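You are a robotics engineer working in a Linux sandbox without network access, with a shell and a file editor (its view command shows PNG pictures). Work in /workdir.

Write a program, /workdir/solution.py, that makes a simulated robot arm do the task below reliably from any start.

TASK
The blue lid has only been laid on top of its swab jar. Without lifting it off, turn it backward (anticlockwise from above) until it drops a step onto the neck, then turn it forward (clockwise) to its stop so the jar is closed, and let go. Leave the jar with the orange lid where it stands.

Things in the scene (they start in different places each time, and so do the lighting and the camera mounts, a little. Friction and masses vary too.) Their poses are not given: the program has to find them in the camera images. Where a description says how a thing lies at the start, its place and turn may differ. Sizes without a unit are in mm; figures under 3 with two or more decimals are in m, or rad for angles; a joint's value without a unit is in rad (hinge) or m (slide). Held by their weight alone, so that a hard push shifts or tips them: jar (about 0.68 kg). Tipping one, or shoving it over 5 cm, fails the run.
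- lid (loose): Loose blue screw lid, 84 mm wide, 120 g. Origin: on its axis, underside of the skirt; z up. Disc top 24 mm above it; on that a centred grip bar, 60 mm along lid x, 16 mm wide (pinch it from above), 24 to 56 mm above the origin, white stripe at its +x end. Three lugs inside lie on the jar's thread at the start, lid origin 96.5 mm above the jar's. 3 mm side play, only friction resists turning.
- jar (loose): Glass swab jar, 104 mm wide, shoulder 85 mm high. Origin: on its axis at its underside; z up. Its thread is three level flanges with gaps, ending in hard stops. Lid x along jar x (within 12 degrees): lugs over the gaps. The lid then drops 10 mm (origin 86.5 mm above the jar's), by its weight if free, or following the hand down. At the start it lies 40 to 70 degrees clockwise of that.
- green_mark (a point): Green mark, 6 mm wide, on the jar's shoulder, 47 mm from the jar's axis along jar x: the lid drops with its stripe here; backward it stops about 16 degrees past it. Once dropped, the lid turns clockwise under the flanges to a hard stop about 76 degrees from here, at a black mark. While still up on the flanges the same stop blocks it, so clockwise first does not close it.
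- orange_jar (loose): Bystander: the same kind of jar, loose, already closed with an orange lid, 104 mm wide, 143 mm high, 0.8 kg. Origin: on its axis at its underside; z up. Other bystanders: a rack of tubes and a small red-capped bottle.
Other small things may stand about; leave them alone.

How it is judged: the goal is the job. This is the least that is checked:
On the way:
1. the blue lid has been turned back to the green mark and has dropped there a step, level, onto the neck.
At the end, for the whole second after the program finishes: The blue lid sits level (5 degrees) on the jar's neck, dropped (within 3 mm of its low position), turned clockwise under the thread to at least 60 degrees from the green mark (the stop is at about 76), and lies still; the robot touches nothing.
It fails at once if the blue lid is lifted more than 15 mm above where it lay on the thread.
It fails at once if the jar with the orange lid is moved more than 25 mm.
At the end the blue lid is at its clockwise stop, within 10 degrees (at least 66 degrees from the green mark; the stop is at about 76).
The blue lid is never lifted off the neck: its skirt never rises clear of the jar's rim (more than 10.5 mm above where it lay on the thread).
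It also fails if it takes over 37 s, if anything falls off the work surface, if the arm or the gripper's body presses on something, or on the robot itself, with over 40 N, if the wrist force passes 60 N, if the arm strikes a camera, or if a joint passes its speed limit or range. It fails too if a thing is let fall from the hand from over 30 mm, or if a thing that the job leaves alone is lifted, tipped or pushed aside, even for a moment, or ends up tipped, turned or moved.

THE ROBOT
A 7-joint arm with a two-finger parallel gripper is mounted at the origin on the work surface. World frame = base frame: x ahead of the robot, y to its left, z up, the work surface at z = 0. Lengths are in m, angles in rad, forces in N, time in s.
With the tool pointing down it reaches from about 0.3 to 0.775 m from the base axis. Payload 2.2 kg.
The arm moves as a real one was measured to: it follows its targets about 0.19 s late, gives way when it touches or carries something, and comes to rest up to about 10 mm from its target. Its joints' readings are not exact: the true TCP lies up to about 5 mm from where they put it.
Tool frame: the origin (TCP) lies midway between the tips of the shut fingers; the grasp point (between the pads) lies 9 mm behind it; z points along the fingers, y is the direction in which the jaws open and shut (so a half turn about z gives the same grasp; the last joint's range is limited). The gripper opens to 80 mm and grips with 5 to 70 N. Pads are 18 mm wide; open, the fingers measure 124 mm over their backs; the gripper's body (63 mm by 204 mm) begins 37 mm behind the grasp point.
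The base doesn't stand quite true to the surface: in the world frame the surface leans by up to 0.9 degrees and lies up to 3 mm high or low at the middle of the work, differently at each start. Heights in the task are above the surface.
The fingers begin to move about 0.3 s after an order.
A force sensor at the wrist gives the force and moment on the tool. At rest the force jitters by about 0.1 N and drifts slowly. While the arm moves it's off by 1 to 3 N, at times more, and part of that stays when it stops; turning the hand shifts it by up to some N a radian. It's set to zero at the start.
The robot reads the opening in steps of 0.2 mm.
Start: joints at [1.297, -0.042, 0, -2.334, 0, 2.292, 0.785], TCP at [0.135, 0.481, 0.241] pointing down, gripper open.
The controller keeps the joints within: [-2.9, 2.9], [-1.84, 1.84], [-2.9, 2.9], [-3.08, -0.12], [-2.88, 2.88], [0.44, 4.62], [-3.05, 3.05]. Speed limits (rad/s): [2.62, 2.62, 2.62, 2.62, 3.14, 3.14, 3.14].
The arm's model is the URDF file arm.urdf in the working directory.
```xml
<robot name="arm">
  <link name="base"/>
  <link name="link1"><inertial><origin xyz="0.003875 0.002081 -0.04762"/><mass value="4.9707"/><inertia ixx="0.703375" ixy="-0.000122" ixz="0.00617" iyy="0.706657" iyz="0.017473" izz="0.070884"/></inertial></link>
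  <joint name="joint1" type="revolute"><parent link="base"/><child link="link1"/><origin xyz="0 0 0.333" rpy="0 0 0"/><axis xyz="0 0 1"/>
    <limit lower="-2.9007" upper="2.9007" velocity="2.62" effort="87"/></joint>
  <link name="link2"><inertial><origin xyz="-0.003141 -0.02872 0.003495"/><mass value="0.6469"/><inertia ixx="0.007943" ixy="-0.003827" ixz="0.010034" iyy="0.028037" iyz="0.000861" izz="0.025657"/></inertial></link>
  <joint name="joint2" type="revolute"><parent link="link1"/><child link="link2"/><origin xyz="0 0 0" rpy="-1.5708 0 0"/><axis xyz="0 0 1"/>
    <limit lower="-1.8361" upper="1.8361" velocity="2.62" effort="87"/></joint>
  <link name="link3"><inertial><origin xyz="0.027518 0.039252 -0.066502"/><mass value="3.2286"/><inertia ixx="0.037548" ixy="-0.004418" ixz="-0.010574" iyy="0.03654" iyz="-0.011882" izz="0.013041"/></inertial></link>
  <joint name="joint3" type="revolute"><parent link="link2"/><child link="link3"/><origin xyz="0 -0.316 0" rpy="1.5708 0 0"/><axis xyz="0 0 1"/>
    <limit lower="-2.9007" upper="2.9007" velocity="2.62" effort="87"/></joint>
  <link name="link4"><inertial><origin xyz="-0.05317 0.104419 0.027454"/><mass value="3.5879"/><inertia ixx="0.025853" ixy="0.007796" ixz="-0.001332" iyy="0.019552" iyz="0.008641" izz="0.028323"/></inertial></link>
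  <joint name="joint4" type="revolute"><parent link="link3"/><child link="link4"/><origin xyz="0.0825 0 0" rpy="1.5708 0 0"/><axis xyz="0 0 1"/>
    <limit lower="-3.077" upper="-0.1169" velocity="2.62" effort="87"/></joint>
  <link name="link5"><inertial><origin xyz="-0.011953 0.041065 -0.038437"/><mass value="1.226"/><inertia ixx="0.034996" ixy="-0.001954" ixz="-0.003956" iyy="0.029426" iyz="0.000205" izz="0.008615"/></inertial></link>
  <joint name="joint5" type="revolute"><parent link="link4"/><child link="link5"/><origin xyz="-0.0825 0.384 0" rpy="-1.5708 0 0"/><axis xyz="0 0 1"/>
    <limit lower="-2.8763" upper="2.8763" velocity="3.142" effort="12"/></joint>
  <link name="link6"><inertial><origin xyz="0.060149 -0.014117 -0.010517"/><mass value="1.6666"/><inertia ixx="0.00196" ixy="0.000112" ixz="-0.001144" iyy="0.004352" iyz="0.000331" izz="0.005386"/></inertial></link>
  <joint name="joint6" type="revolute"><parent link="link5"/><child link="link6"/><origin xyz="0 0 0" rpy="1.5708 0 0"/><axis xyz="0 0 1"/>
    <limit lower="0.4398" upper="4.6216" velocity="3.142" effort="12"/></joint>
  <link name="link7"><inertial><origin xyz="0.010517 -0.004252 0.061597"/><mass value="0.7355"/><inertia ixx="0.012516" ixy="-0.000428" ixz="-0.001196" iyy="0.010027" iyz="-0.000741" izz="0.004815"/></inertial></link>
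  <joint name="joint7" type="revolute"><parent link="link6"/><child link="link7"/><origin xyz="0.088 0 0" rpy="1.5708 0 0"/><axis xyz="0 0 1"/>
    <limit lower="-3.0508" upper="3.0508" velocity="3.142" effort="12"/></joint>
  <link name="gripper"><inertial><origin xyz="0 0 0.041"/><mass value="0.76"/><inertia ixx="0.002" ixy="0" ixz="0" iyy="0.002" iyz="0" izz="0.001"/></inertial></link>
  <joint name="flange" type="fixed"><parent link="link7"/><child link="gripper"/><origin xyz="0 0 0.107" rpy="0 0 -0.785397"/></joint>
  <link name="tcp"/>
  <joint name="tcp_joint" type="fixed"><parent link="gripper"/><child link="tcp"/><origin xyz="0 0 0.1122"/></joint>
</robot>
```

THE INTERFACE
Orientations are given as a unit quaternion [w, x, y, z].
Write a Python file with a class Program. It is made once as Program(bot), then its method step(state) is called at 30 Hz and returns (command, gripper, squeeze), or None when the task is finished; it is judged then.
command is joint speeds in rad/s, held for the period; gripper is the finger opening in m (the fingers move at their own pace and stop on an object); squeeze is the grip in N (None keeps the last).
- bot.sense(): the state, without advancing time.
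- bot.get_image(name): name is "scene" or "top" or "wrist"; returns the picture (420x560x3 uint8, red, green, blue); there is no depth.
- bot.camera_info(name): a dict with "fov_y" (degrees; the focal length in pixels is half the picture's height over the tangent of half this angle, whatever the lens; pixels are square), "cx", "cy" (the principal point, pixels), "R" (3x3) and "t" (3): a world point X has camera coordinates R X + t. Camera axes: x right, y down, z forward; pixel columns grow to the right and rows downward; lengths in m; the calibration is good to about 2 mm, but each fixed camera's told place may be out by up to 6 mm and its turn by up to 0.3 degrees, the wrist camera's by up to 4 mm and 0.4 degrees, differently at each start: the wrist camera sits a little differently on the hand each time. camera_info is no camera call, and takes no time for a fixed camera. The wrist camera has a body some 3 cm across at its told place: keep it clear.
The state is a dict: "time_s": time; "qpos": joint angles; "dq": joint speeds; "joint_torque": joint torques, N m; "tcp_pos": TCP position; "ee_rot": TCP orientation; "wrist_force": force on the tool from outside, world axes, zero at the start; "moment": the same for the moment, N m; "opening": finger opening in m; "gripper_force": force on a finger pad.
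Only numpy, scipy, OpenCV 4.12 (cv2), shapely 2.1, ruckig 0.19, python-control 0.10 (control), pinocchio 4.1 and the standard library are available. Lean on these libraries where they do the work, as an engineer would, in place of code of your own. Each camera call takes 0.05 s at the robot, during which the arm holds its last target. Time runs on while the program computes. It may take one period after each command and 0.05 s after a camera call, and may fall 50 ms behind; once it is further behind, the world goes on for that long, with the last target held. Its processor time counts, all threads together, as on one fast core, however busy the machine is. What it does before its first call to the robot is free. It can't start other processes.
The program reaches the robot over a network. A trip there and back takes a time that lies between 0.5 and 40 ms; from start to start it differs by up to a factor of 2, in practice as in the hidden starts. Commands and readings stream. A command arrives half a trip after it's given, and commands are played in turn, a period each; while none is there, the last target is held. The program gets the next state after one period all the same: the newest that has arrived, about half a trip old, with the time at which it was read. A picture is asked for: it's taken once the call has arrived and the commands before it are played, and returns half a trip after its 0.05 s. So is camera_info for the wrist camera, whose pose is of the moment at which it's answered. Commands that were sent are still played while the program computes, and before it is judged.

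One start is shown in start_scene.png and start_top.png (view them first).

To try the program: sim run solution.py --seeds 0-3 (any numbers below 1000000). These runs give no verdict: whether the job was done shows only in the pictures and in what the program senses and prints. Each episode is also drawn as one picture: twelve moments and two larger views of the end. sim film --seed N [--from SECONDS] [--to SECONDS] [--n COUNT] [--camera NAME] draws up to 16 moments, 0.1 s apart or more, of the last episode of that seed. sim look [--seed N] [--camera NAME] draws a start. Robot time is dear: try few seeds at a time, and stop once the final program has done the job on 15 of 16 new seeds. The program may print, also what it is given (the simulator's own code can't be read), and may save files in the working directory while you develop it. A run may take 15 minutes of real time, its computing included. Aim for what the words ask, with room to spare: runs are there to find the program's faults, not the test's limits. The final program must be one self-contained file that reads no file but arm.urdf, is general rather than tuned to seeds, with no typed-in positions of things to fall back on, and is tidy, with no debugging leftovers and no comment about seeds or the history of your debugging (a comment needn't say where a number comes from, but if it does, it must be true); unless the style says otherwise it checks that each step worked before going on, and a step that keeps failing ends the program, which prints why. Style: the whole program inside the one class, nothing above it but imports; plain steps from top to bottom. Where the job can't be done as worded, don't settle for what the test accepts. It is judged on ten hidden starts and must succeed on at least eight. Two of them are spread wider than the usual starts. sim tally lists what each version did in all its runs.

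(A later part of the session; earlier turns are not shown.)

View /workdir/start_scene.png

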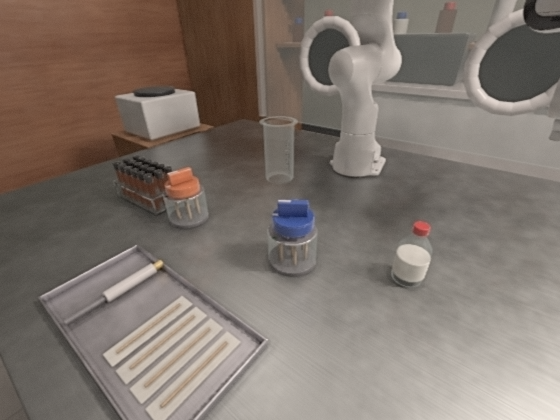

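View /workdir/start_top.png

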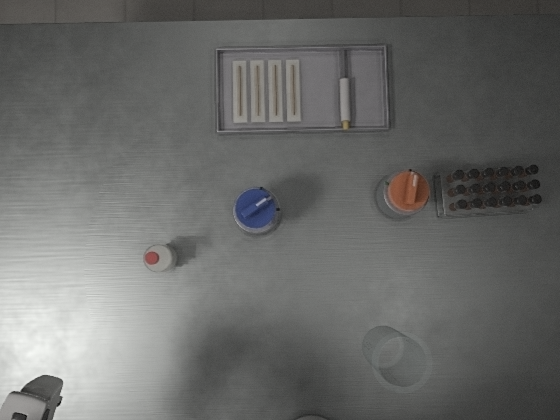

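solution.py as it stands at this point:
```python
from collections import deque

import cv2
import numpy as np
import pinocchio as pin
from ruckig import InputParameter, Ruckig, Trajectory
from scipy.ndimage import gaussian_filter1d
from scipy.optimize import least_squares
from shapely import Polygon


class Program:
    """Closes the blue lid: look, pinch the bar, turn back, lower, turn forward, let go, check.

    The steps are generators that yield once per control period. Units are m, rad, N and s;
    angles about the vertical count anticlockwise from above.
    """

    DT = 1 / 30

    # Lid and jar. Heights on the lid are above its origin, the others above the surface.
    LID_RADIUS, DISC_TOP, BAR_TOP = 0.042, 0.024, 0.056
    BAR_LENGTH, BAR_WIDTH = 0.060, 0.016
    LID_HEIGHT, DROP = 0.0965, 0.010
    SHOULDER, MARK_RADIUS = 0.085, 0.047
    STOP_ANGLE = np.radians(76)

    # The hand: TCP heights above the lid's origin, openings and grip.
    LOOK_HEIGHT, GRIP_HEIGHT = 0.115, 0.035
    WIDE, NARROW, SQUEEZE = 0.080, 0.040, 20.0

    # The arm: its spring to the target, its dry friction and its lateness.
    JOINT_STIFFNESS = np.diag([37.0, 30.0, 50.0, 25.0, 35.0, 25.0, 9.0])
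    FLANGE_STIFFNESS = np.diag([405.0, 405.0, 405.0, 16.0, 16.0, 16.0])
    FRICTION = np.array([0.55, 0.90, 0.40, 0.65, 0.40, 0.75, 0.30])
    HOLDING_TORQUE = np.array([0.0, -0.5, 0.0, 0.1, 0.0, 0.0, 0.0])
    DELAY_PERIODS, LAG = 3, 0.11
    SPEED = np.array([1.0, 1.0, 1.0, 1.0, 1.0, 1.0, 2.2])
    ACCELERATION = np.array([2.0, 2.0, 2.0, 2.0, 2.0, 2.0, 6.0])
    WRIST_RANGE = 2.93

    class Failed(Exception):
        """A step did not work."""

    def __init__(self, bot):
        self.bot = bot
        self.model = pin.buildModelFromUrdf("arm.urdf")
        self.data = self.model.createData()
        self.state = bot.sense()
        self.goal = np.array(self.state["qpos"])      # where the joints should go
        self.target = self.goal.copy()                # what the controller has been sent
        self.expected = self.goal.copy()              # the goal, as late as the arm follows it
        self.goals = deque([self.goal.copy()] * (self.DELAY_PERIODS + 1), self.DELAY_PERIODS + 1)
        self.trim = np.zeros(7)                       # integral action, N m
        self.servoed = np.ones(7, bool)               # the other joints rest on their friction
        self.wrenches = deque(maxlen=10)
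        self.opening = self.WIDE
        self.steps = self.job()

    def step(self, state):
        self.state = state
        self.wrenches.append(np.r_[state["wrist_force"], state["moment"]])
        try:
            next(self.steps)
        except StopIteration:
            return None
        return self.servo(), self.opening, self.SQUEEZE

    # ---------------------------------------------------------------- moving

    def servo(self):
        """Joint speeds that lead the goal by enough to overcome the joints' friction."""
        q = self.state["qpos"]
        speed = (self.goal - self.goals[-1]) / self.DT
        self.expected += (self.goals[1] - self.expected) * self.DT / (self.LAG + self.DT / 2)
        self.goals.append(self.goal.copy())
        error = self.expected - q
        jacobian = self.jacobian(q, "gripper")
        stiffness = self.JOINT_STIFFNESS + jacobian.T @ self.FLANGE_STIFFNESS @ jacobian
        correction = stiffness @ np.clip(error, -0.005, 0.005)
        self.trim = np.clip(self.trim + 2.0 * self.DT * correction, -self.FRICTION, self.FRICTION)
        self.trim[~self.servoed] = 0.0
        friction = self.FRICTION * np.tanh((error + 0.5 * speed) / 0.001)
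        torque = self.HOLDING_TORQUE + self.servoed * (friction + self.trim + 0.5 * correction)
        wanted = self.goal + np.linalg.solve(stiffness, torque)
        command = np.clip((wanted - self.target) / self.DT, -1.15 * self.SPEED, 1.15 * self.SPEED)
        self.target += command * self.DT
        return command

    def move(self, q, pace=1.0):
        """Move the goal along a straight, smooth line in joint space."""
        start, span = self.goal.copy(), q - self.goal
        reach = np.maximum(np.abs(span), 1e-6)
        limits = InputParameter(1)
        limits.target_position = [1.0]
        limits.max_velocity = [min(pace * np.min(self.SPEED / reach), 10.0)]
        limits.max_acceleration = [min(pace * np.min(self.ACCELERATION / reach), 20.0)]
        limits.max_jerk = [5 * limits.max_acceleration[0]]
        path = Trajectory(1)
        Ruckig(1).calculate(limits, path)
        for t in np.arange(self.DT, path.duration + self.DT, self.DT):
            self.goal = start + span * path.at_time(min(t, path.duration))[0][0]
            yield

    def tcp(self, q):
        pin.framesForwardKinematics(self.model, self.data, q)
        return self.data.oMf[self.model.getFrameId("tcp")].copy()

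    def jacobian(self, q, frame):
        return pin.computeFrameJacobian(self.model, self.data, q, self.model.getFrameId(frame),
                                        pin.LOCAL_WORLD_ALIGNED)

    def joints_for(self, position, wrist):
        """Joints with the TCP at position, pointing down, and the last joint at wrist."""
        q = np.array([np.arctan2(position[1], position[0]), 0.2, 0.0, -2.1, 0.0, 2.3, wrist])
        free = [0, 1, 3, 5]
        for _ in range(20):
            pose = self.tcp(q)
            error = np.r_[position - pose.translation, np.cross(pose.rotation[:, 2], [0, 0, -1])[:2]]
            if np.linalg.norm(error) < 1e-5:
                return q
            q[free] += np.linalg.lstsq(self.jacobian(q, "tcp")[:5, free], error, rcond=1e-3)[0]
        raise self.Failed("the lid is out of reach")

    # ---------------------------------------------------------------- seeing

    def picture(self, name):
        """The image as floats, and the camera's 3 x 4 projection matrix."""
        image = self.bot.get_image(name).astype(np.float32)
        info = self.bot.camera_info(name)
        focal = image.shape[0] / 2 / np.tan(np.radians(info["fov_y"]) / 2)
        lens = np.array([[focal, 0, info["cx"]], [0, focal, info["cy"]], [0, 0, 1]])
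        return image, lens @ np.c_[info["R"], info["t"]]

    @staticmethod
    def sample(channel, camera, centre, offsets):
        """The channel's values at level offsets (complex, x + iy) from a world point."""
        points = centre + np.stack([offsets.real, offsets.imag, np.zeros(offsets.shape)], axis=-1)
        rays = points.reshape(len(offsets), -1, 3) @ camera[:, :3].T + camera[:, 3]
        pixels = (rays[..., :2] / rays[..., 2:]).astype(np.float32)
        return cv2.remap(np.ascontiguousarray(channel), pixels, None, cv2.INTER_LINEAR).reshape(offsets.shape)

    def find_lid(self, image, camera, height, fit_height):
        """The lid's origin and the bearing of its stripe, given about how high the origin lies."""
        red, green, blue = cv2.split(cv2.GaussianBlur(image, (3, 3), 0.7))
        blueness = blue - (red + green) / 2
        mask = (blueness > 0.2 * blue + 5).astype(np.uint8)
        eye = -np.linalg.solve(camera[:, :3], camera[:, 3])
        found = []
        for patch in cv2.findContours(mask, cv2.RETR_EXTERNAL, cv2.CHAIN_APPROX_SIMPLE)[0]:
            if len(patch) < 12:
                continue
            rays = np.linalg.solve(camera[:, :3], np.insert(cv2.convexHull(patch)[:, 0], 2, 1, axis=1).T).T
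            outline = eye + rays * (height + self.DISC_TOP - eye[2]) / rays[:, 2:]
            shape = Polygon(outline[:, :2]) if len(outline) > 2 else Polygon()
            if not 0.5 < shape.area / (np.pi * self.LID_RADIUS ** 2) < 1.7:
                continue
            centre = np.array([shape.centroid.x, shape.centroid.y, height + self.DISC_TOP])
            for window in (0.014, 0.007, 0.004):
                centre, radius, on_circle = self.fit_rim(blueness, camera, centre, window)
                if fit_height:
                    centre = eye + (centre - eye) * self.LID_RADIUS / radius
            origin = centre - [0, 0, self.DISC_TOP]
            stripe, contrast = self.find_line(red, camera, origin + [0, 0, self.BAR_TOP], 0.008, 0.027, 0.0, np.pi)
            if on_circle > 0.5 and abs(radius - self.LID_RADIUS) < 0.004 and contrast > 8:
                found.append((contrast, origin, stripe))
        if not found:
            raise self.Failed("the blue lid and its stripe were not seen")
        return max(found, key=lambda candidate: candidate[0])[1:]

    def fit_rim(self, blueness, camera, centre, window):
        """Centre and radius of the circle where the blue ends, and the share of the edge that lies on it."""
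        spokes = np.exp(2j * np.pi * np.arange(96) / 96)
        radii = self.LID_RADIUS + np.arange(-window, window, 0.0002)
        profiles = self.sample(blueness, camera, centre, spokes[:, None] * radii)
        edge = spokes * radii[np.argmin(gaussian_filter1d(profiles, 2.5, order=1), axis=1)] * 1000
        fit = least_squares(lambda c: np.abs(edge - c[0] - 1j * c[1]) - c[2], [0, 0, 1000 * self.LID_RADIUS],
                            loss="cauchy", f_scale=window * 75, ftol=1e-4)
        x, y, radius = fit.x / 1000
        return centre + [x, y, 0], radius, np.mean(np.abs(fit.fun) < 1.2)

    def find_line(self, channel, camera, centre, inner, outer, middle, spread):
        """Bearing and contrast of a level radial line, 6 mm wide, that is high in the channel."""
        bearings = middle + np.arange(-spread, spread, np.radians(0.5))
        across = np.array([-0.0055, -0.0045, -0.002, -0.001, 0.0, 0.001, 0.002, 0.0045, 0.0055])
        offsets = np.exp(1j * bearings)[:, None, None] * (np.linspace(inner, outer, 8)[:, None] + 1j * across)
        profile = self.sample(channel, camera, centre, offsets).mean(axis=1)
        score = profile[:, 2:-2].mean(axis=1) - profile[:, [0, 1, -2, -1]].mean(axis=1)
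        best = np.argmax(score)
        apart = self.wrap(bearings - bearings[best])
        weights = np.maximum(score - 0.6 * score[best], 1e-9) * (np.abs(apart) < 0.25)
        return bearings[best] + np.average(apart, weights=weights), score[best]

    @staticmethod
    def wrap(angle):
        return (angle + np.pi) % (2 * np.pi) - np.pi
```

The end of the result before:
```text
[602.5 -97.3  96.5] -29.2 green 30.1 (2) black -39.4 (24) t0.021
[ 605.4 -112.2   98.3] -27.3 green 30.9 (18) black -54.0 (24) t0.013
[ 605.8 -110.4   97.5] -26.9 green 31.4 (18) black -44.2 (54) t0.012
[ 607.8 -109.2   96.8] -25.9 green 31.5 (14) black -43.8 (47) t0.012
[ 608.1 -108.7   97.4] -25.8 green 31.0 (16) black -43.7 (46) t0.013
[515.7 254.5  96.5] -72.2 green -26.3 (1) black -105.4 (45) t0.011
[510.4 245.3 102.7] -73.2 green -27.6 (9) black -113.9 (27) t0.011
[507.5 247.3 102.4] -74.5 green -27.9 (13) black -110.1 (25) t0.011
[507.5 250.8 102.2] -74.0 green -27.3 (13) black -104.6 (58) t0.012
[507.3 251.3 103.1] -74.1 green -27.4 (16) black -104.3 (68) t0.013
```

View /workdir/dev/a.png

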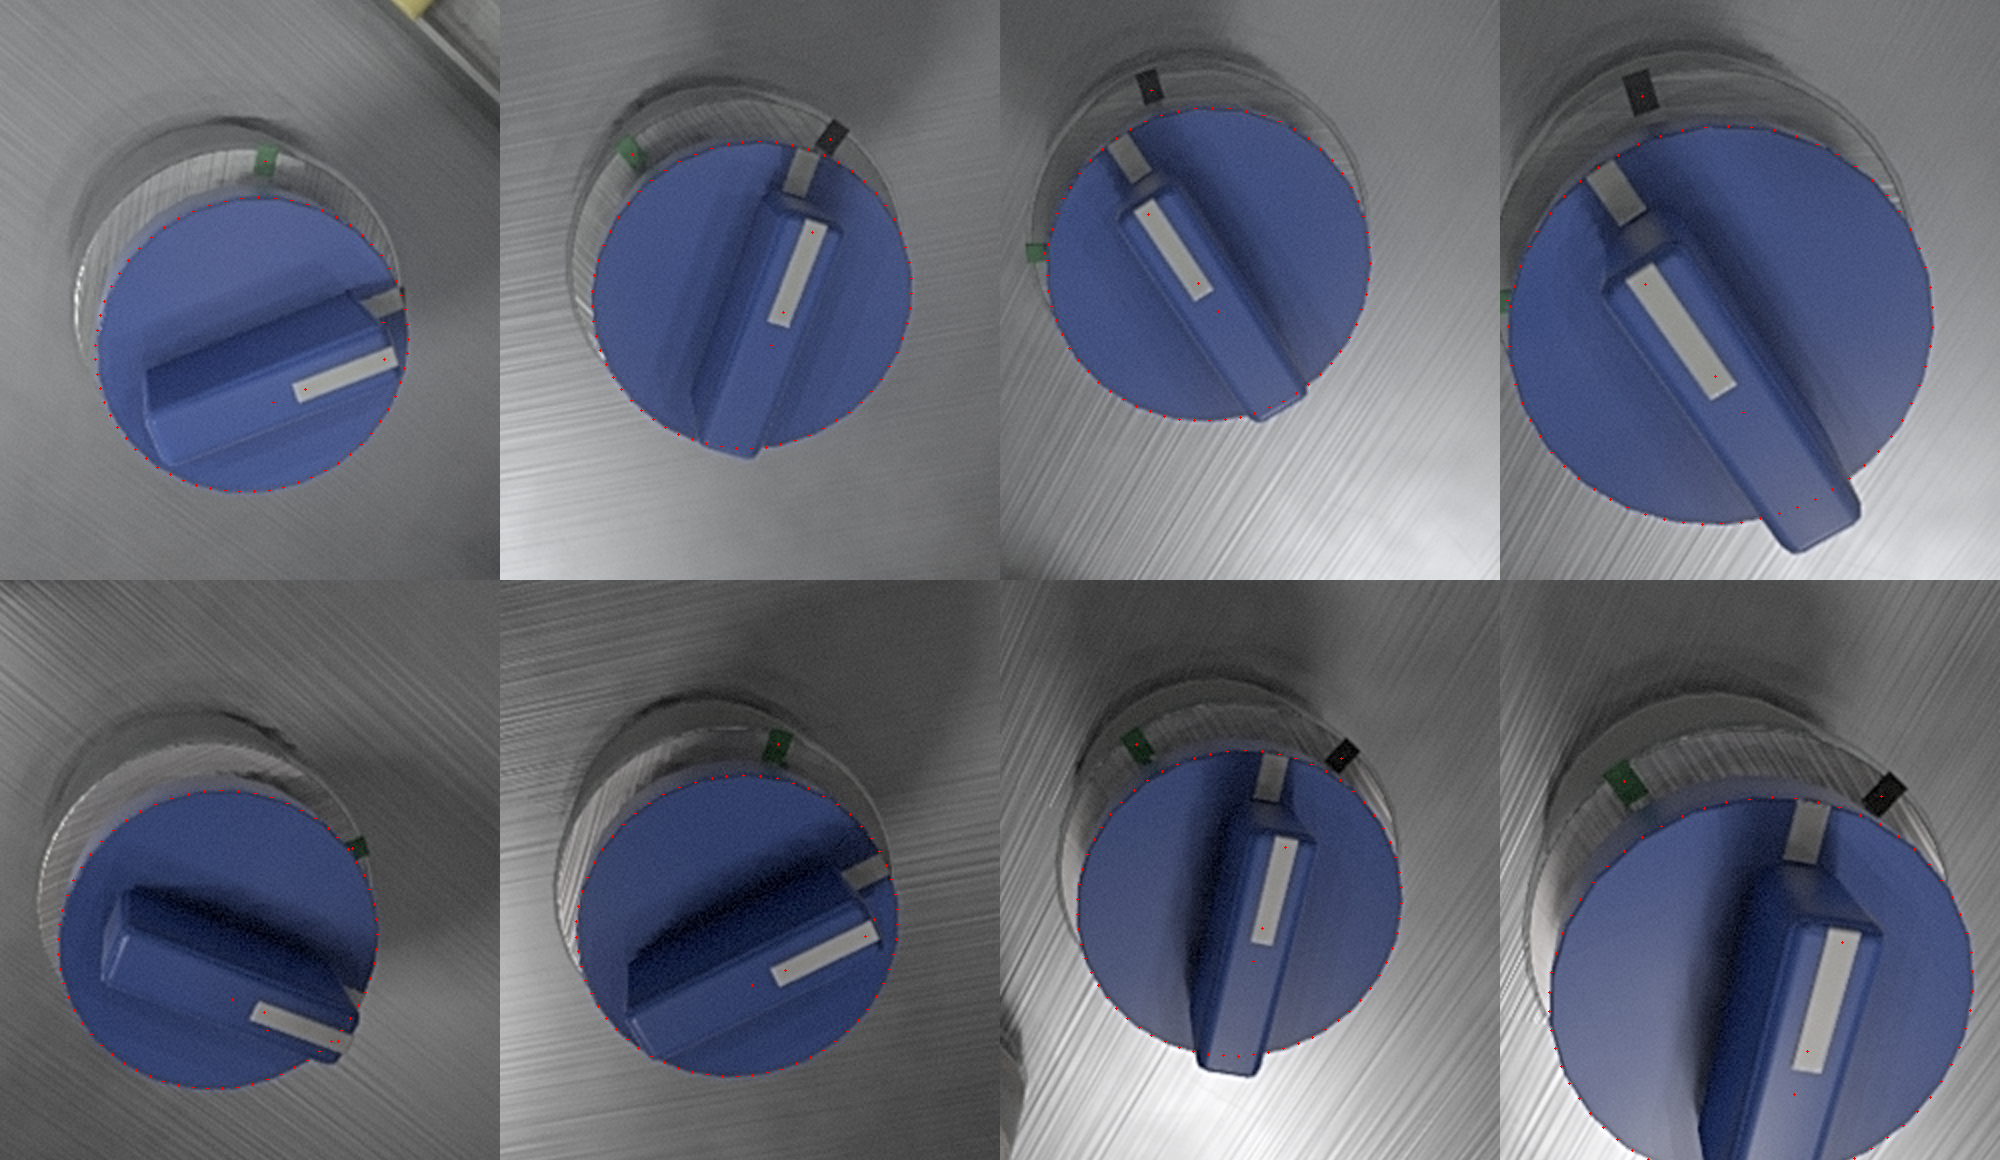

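```bash
cd /workdir; python3 - <<'E'
s=open('solution.py').read()
job='''    # ---------------------------------------------------------------- the job

    def job(self):
        while self.attempts < 3 and self.state["time_s"] < self.LAST_RETRY:
            self.attempts += 1
            try:
                yield from self.survey()
                yield from self.pinch()
                if self.thread_height - self.lid[2] < self.DROP / 2:
                    yield from self.turn_back()
                    yield from self.lower()
                yield from self.turn_forward()
                yield from self.let_go()
                yield from self.inspect()
                self.report("done: the jar is closed")
                return
            except self.Failed as why:
                self.report(f"attempt {self.attempts} failed: {why}")
            yield from self.let_go()
        self.report("giving up: the jar was not seen to be closed")

    def survey(self):
        """Find the lid from the top camera, then measure it with the wrist camera from both ends of the bar."""
        if self.lid is None:
            yield
            self.lid, self.stripe = self.find_lid(*self.picture("top"), self.LID_HEIGHT, fit_height=False)
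            self.green = self.stripe + self.USUAL_BACK_TURN

        # The hand points along the stripe if the last joint then has room for both turns, else against it.
        at_green = self.wrist_for(self.green)
        has_room = abs(at_green + self.STOP_ANGLE / 2) < self.WRIST_RANGE - self.STOP_ANGLE / 2 - 0.5
        self.flip = 0.0 if has_room else np.pi

        sightings = []
        for flip in (np.pi - self.flip, self.flip):
            origin, stripe, green = yield from self.look(self.stripe + flip, marks=flip == 0)
            sightings.append((origin, stripe, self.hand_yaw()))
            if green is not None:
                self.green, self.seen_from_marks = green, origin

        # The camera's mounting error turns with the hand, so two views separate it from the lid's place.
        origins, stripes, yaws = map(np.array, zip(*sightings))
        place, mounting = np.linalg.solve(np.c_[np.ones(2), np.exp(1j * yaws)], origins[:, 0] + 1j * origins[:, 1])
        if abs(mounting) > 0.012 or np.ptp(origins[:, 2]) > 0.007 or abs(self.wrap(np.ptp(stripes))) > 0.12:
            raise self.Failed("the two views of the lid disagree")
        self.lid = np.array([place.real, place.imag, self.seen_from_marks[2]])
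        self.stripe = np.angle(np.exp(1j * stripes).sum())
        if self.thread_height is None:
            self.thread_height = self.lid[2]
        self.report(f"lid at {np.round(self.lid, 4)}, {self.degrees_closed(self.stripe):.1f} deg from the green mark")

    def look(self, yaw, marks):
        """From above the lid, hand at yaw: the lid's origin, its stripe and, if wanted, the green mark."""
        wrist = np.clip(self.wrist_for(yaw), -self.WRIST_RANGE, self.WRIST_RANGE)
        yield from self.move(self.joints_for(self.lid + [0, 0, self.LOOK_HEIGHT], wrist))
        yield from self.wait(0.3)
        self.rest()
        yield from self.wait(0.2)
        yield from self.wait(1.0, until=lambda: np.abs(self.state["dq"]).max() < 0.006)
        image, camera = self.picture("wrist")
        origin, stripe = self.find_lid(image, camera, self.lid[2], fit_height=True)
        if not marks:
            return origin, stripe, None
        greenness = image[..., 1] - np.maximum(image[..., 0], image[..., 2])
        thread_height = origin[2] if self.thread_height is None else self.thread_height
        shoulder = np.r_[origin[:2], thread_height - self.LID_HEIGHT + self.SHOULDER]
        green, contrast = self.find_line(greenness, camera, shoulder, self.MARK_RADIUS - 0.001,
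                                         self.MARK_RADIUS + 0.003, stripe + np.radians(35), np.radians(60))
        if contrast < 4:
            raise self.Failed("the green mark was not seen")
        return origin, stripe, green

    def pinch(self):
        """Come down astride the bar, with the last joint on the lid's axis, and close the fingers."""
        self.opening = self.NARROW
        grip = self.lid + [0, 0, self.GRIP_HEIGHT]
        q = self.joints_for(grip, self.wrist_for(self.stripe + self.flip))
        self.tare()
        if (yield from self.move(q, pace=0.15, until=lambda: self.lift() > 8)):
            raise self.Failed("the fingers met something on the way down")
        yield from self.wait(0.3)
        yield from self.wait(1.5, until=lambda: self.miss(grip) < 0.0006)
        if self.miss(grip) > 0.002:
            raise self.Failed("the hand did not settle over the bar")
        self.rest()
        yield from self.wait(0.2)
        self.tare()
        self.opening = 0.0
        yield from self.wait(2.0, until=lambda: self.state["gripper_force"] > 0.7 * self.SQUEEZE)
        yield from self.wait(0.2)
        self.check_grip()
        self.grip_height = self.state["tcp_pos"][2] - self.lid[2]

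    def turn_back(self):
        """Turn anticlockwise until the stripe is at the green mark."""
        if (yield from self.turn_to(self.green, 0.7, until=lambda: self.drag() < -self.JAM_MOMENT)):
            raise self.Failed("the lid jammed on the way back")
        yield from self.wait(0.35)
        self.check_grip()
        self.report(f"turned back to {self.degrees_closed(self.held_stripe()):.1f} deg from the green mark")

    def lower(self):
        """Follow the lid down its step until it bears on the neck; if it stays up, try to either side."""
        for side in (0, 6, -6):
            if side:
                yield from self.turn_to(self.green + np.radians(side), 0.3)
            bottom = np.r_[self.state["tcp_pos"][:2], self.thread_height + self.grip_height - self.DROP - 0.006]
            seated = yield from self.move(self.joints_for(bottom, self.goal[6]), pace=0.025,
                                          until=lambda: self.lift() > self.SEAT_FORCE, run_out=0.6)
            self.rest()
            yield from self.wait(0.25)
            drop = self.thread_height + self.grip_height - self.state["tcp_pos"][2]
            self.report(f"lid is {1000 * drop:.1f} mm down")
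            if seated and drop > self.DROP - 0.002:
                return
        raise self.Failed("the lid did not drop at the green mark")

    def turn_forward(self):
        """Turn clockwise, slowly at the end, until the stop is felt."""
        stop = self.green - self.STOP_ANGLE
        self.tare()
        if self.wrap(self.held_stripe() - stop) > np.radians(8):
            if (yield from self.turn_to(stop + np.radians(8), 0.6, until=lambda: self.drag() > self.JAM_MOMENT)):
                raise self.Failed("the lid jammed before its stop")
            self.tare()
        felt = yield from self.turn_to(stop - np.radians(8), 0.1, until=lambda: self.drag() > self.STOP_MOMENT)
        self.rest()
        self.check_grip()
        self.stripe = self.held_stripe()
        self.report(f"stop {'felt' if felt else 'not felt'} at {self.degrees_closed(self.stripe):.1f} deg")

    def let_go(self):
        """Open the fingers and, once they are off the bar, rise straight up."""
        self.rest()
        if self.lid is None or self.state["tcp_pos"][2] > self.lid[2] + self.LOOK_HEIGHT - 0.02:
            self.opening = self.WIDE
            return
        self.opening = self.WIDE
        yield from self.wait(2.0, until=lambda: self.state["opening"] > self.NARROW)
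        if self.state["opening"] > self.NARROW:
            above = np.r_[self.state["tcp_pos"][:2], self.lid[2] + self.LOOK_HEIGHT]
            yield from self.move(self.joints_for(above, self.goal[6]), pace=0.4)

    def inspect(self):
        """See that the lid, left alone, lies a step lower and at its stop."""
        origin, self.stripe, self.green = yield from self.look(self.green - self.USUAL_BACK_TURN, marks=True)
        drop, closed = self.thread_height - origin[2], self.degrees_closed(self.stripe)
        shift = np.linalg.norm((origin - self.seen_from_marks)[:2])
        self.report(f"lid seen {1000 * drop:.1f} mm down, {closed:.1f} deg from the green mark, "
                    f"{1000 * shift:.1f} mm from where it lay")
        if drop < self.DROP - 0.003 or closed < 70:
            raise self.Failed("the lid is not down at its stop")

    # ---------------------------------------------------------------- feeling

    def tare(self):
        self.zero = np.mean(self.wrenches, axis=0)

    def lift(self):
        """Upward force on the hand since the last tare."""
        return (self.wrenches[-1][2] + self.wrenches[-2][2]) / 2 - self.zero[2]

    def drag(self):
        """Anticlockwise moment on the hand since the last tare."""
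        return (self.wrenches[-1][5] + self.wrenches[-2][5]) / 2 - self.zero[5]

    def miss(self, position):
        return np.linalg.norm((self.state["tcp_pos"] - position)[:2])

    def check_grip(self):
        if abs(self.state["opening"] - self.BAR_WIDTH) > 0.004:
            raise self.Failed(f"the fingers are {1000 * self.state['opening']:.0f} mm apart, not on the bar")

    def hand_yaw(self):
        rotation = self.tcp(self.state["qpos"]).rotation
        return np.arctan2(rotation[1, 0], rotation[0, 0])

    def held_stripe(self):
        return self.hand_yaw() - self.flip

    def degrees_closed(self, stripe):
        return np.degrees(self.wrap(self.green - stripe))

    def report(self, text):
        print(f"{self.state['time_s']:5.1f} s  {text}")

'''
k='    # ---------------------------------------------------------------- moving\n'
s=s.replace(k,job+k)
a=s.index('    def move(self');b=s.index('    def tcp(self')
s=s[:a]+'''    def move(self, q, pace=1.0, until=None, run_out=0.0):
        """Take the whole arm to q. Returns True if until() cut the move short."""
        self.servoed[:] = True
        return (yield from self.glide(q, pace * self.SPEED, max(pace, 0.1) * self.ACCELERATION, until, run_out))

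    def turn_to(self, stripe, speed, until=None):
        """Turn the held lid with the last joint alone. Returns True if until() cut the turn short."""
        q = self.goal.copy()
        q[6] = self.state["qpos"][6] - self.wrap(stripe - self.held_stripe())
        q[6] = np.clip(q[6], -self.WRIST_RANGE, self.WRIST_RANGE)
        self.servoed[6] = True
        return (yield from self.glide(q, speed, 2.0, until, 0.3))

    def glide(self, q, speed, acceleration, until, run_out):
        """Move the goal smoothly along a straight line in joint space, then wait run_out for the arm."""
        start, span = self.goal.copy(), q - self.goal
        reach = np.maximum(np.abs(span), 1e-4)
        limits = InputParameter(1)
        limits.target_position = [1.0]
        limits.max_velocity = [np.min(speed / reach)]
        limits.max_acceleration = [np.min(acceleration / reach)]
        limits.max_jerk = [5 * limits.max_acceleration[0]]
        path = Trajectory(1)
        Ruckig(1).calculate(limits, path)
        for t in np.arange(self.DT, path.duration + run_out + self.DT, self.DT):
            self.goal = start + span * path.at_time(min(t, path.duration))[0][0]
            yield
            if until and until():
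                return True
        return False

    def wait(self, seconds, until=None):
        for _ in range(round(seconds / self.DT)):
            if until and until():
                return
            yield

    def rest(self):
        """Stop where the arm is and let the joints' friction hold it, so that it yields to the jar."""
        self.servoed[:] = False
        self.goal = np.array(self.state["qpos"])
        self.expected = self.goal.copy()
        self.goals.extend([self.goal.copy()] * len(self.goals))

    def wrist_for(self, yaw):
        """The last joint's angle for a hand over the lid with its x axis at yaw."""
        return self.wrap(np.arctan2(self.lid[1], self.lid[0]) + np.pi / 4 - yaw)

'''+s[b:]
s=s.replace("    STOP_ANGLE = np.radians(76)\n","    STOP_ANGLE, USUAL_BACK_TURN = np.radians(76), np.radians(55)\n")
s=s.replace("    DT = 1 / 30\n","    DT = 1 / 30\n    LAST_RETRY = 22.0  # an attempt begun later would not end in time\n")
s=s.replace("0.080, 0.040, 20.0\n","0.080, 0.040, 20.0\n    SEAT_FORCE, STOP_MOMENT, JAM_MOMENT = 2.0, 0.06, 0.25\n")
s=s.replace("        self.steps = self.job()\n","""        self.attempts = 0
        self.lid = self.stripe = self.green = self.thread_height = None
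        self.steps = self.job()
""")
open('solution.py','w').write(s)
E
cat > dev/tail.py <<'E'

import pickle,os,time
_P=Program
class Program(_P):
    def __init__(s,bot):
        s.L=[];s.pics=[];s.msg=[];super().__init__(bot)
    def picture(s,n):
        r=super().picture(n);s.pics.append((n,r[0].astype(np.uint8),r[1],s.state));return r
    def report(s,t):
        s.msg.append((s.state['time_s'],t));super().report(t)
    def step(s,st):
        o=super().step(st);s.L.append(dict(st,goal=s.goal.copy(),exp=s.expected.copy(),gp=s.tcp(s.goal).translation,lid=s.lid,green=s.green))
        if o is None:
            n='dev/log_%d_%d.pkl'%(time.time(),os.getpid());print(n);pickle.dump((s.L,s.pics,s.msg),open(n,'wb'))
        return o
E
cat > dev/run.sh <<'E'
cd /workdir; cat solution.py $2 dev/tail.py > dev/logged.py; sim run dev/logged.py --seeds $1
E
cat > dev/pl.py <<'E'
import pickle,glob,sys,cv2,numpy as np
import matplotlib; matplotlib.use('Agg'); import matplotlib.pyplot as plt
fs=sorted(glob.glob('dev/log_*.pkl'))[-int(sys.argv[1]):] if sys.argv[1].isdigit() else sys.argv[1:]
fig,ax=plt.subplots(5,len(fs),figsize=(min(10*len(fs),22),14),squeeze=False);rows=[]
for c,f in enumerate(fs):
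    L,pics,msg=pickle.load(open(f,'rb'));L=[l for l in L if l['time_s']>msg[0][0]];g=lambda k:np.array([l[k] for l in L]);t=g('time_s');a=ax[:,c]
    a[0].plot(t,(g('tcp_pos')-g('lid')-[0,0,.035])*1e3);a[0].set_ylim(-14,5);a[0].set_title(f)
    a[1].plot(t,g('wrist_force')-g('wrist_force')[0]);a[2].plot(t,g('moment')[:,2]-g('moment')[0,2]);a[3].plot(t,np.degrees(g('qpos')[:,6]),t,np.degrees(g('goal')[:,6]))
    a[4].plot(t,g('opening')*1e3,t,g('gripper_force'))
    for x in a:
        x.grid();[x.axvline(m[0],c='k',lw=.5) for m in msg]
    rows.append(np.hstack([p[1][...,::-1] for p in pics[1:3]+pics[-1:]]))
plt.tight_layout();plt.savefig('dev/b.png');cv2.imwrite('dev/a.png',np.vstack(rows))
E
bash dev/run.sh 0-1; python3 dev/pl.py 2
```

View /workdir/dev/b.png

View /workdir/dev/a.png

```text
seed 0: ran (23.63 s)
  peaks (forces smoothed over 0.04 s; joint_speed as a share of its limit): {'wrist_N': 3.63, 'joint_speed': 0.65}
  printed:
      4.7 s  lid at [0.5112 0.2496 0.1026], 45.5 deg from the green mark
     10.3 s  turned back to -0.0 deg from the green mark
     12.1 s  lid is 10.0 mm down
     18.2 s  stop not felt at 83.9 deg
     22.3 s  lid seen 10.3 mm down, 78.4 deg from the green mark, 1.5 mm from where it lay
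     22.3 s  done: the jar is closed
    dev/log_1799221521_3791.pkl
seed 1: ran (23.1 s)
  peaks (forces smoothed over 0.04 s; joint_speed as a share of its limit): {'wrist_N': 2.36, 'joint_speed': 0.65}
  printed:
      5.3 s  lid at [ 0.608  -0.1118  0.0975], 57.6 deg from the green mark
     11.1 s  turned back to -0.1 deg from the green mark
     12.5 s  lid is 9.8 mm down
     18.6 s  stop not felt at 83.9 deg
     21.7 s  lid seen 10.0 mm down, 75.2 deg from the green mark, 1.4 mm from where it lay
     21.7 s  done: the jar is closed
    dev/log_1799221521_3792.pkl
seed 0 drawn, picture: /workdir/pics/film_5_0.png
seed 1 drawn, picture: /workdir/pics/film_5_1.png
2 run
```

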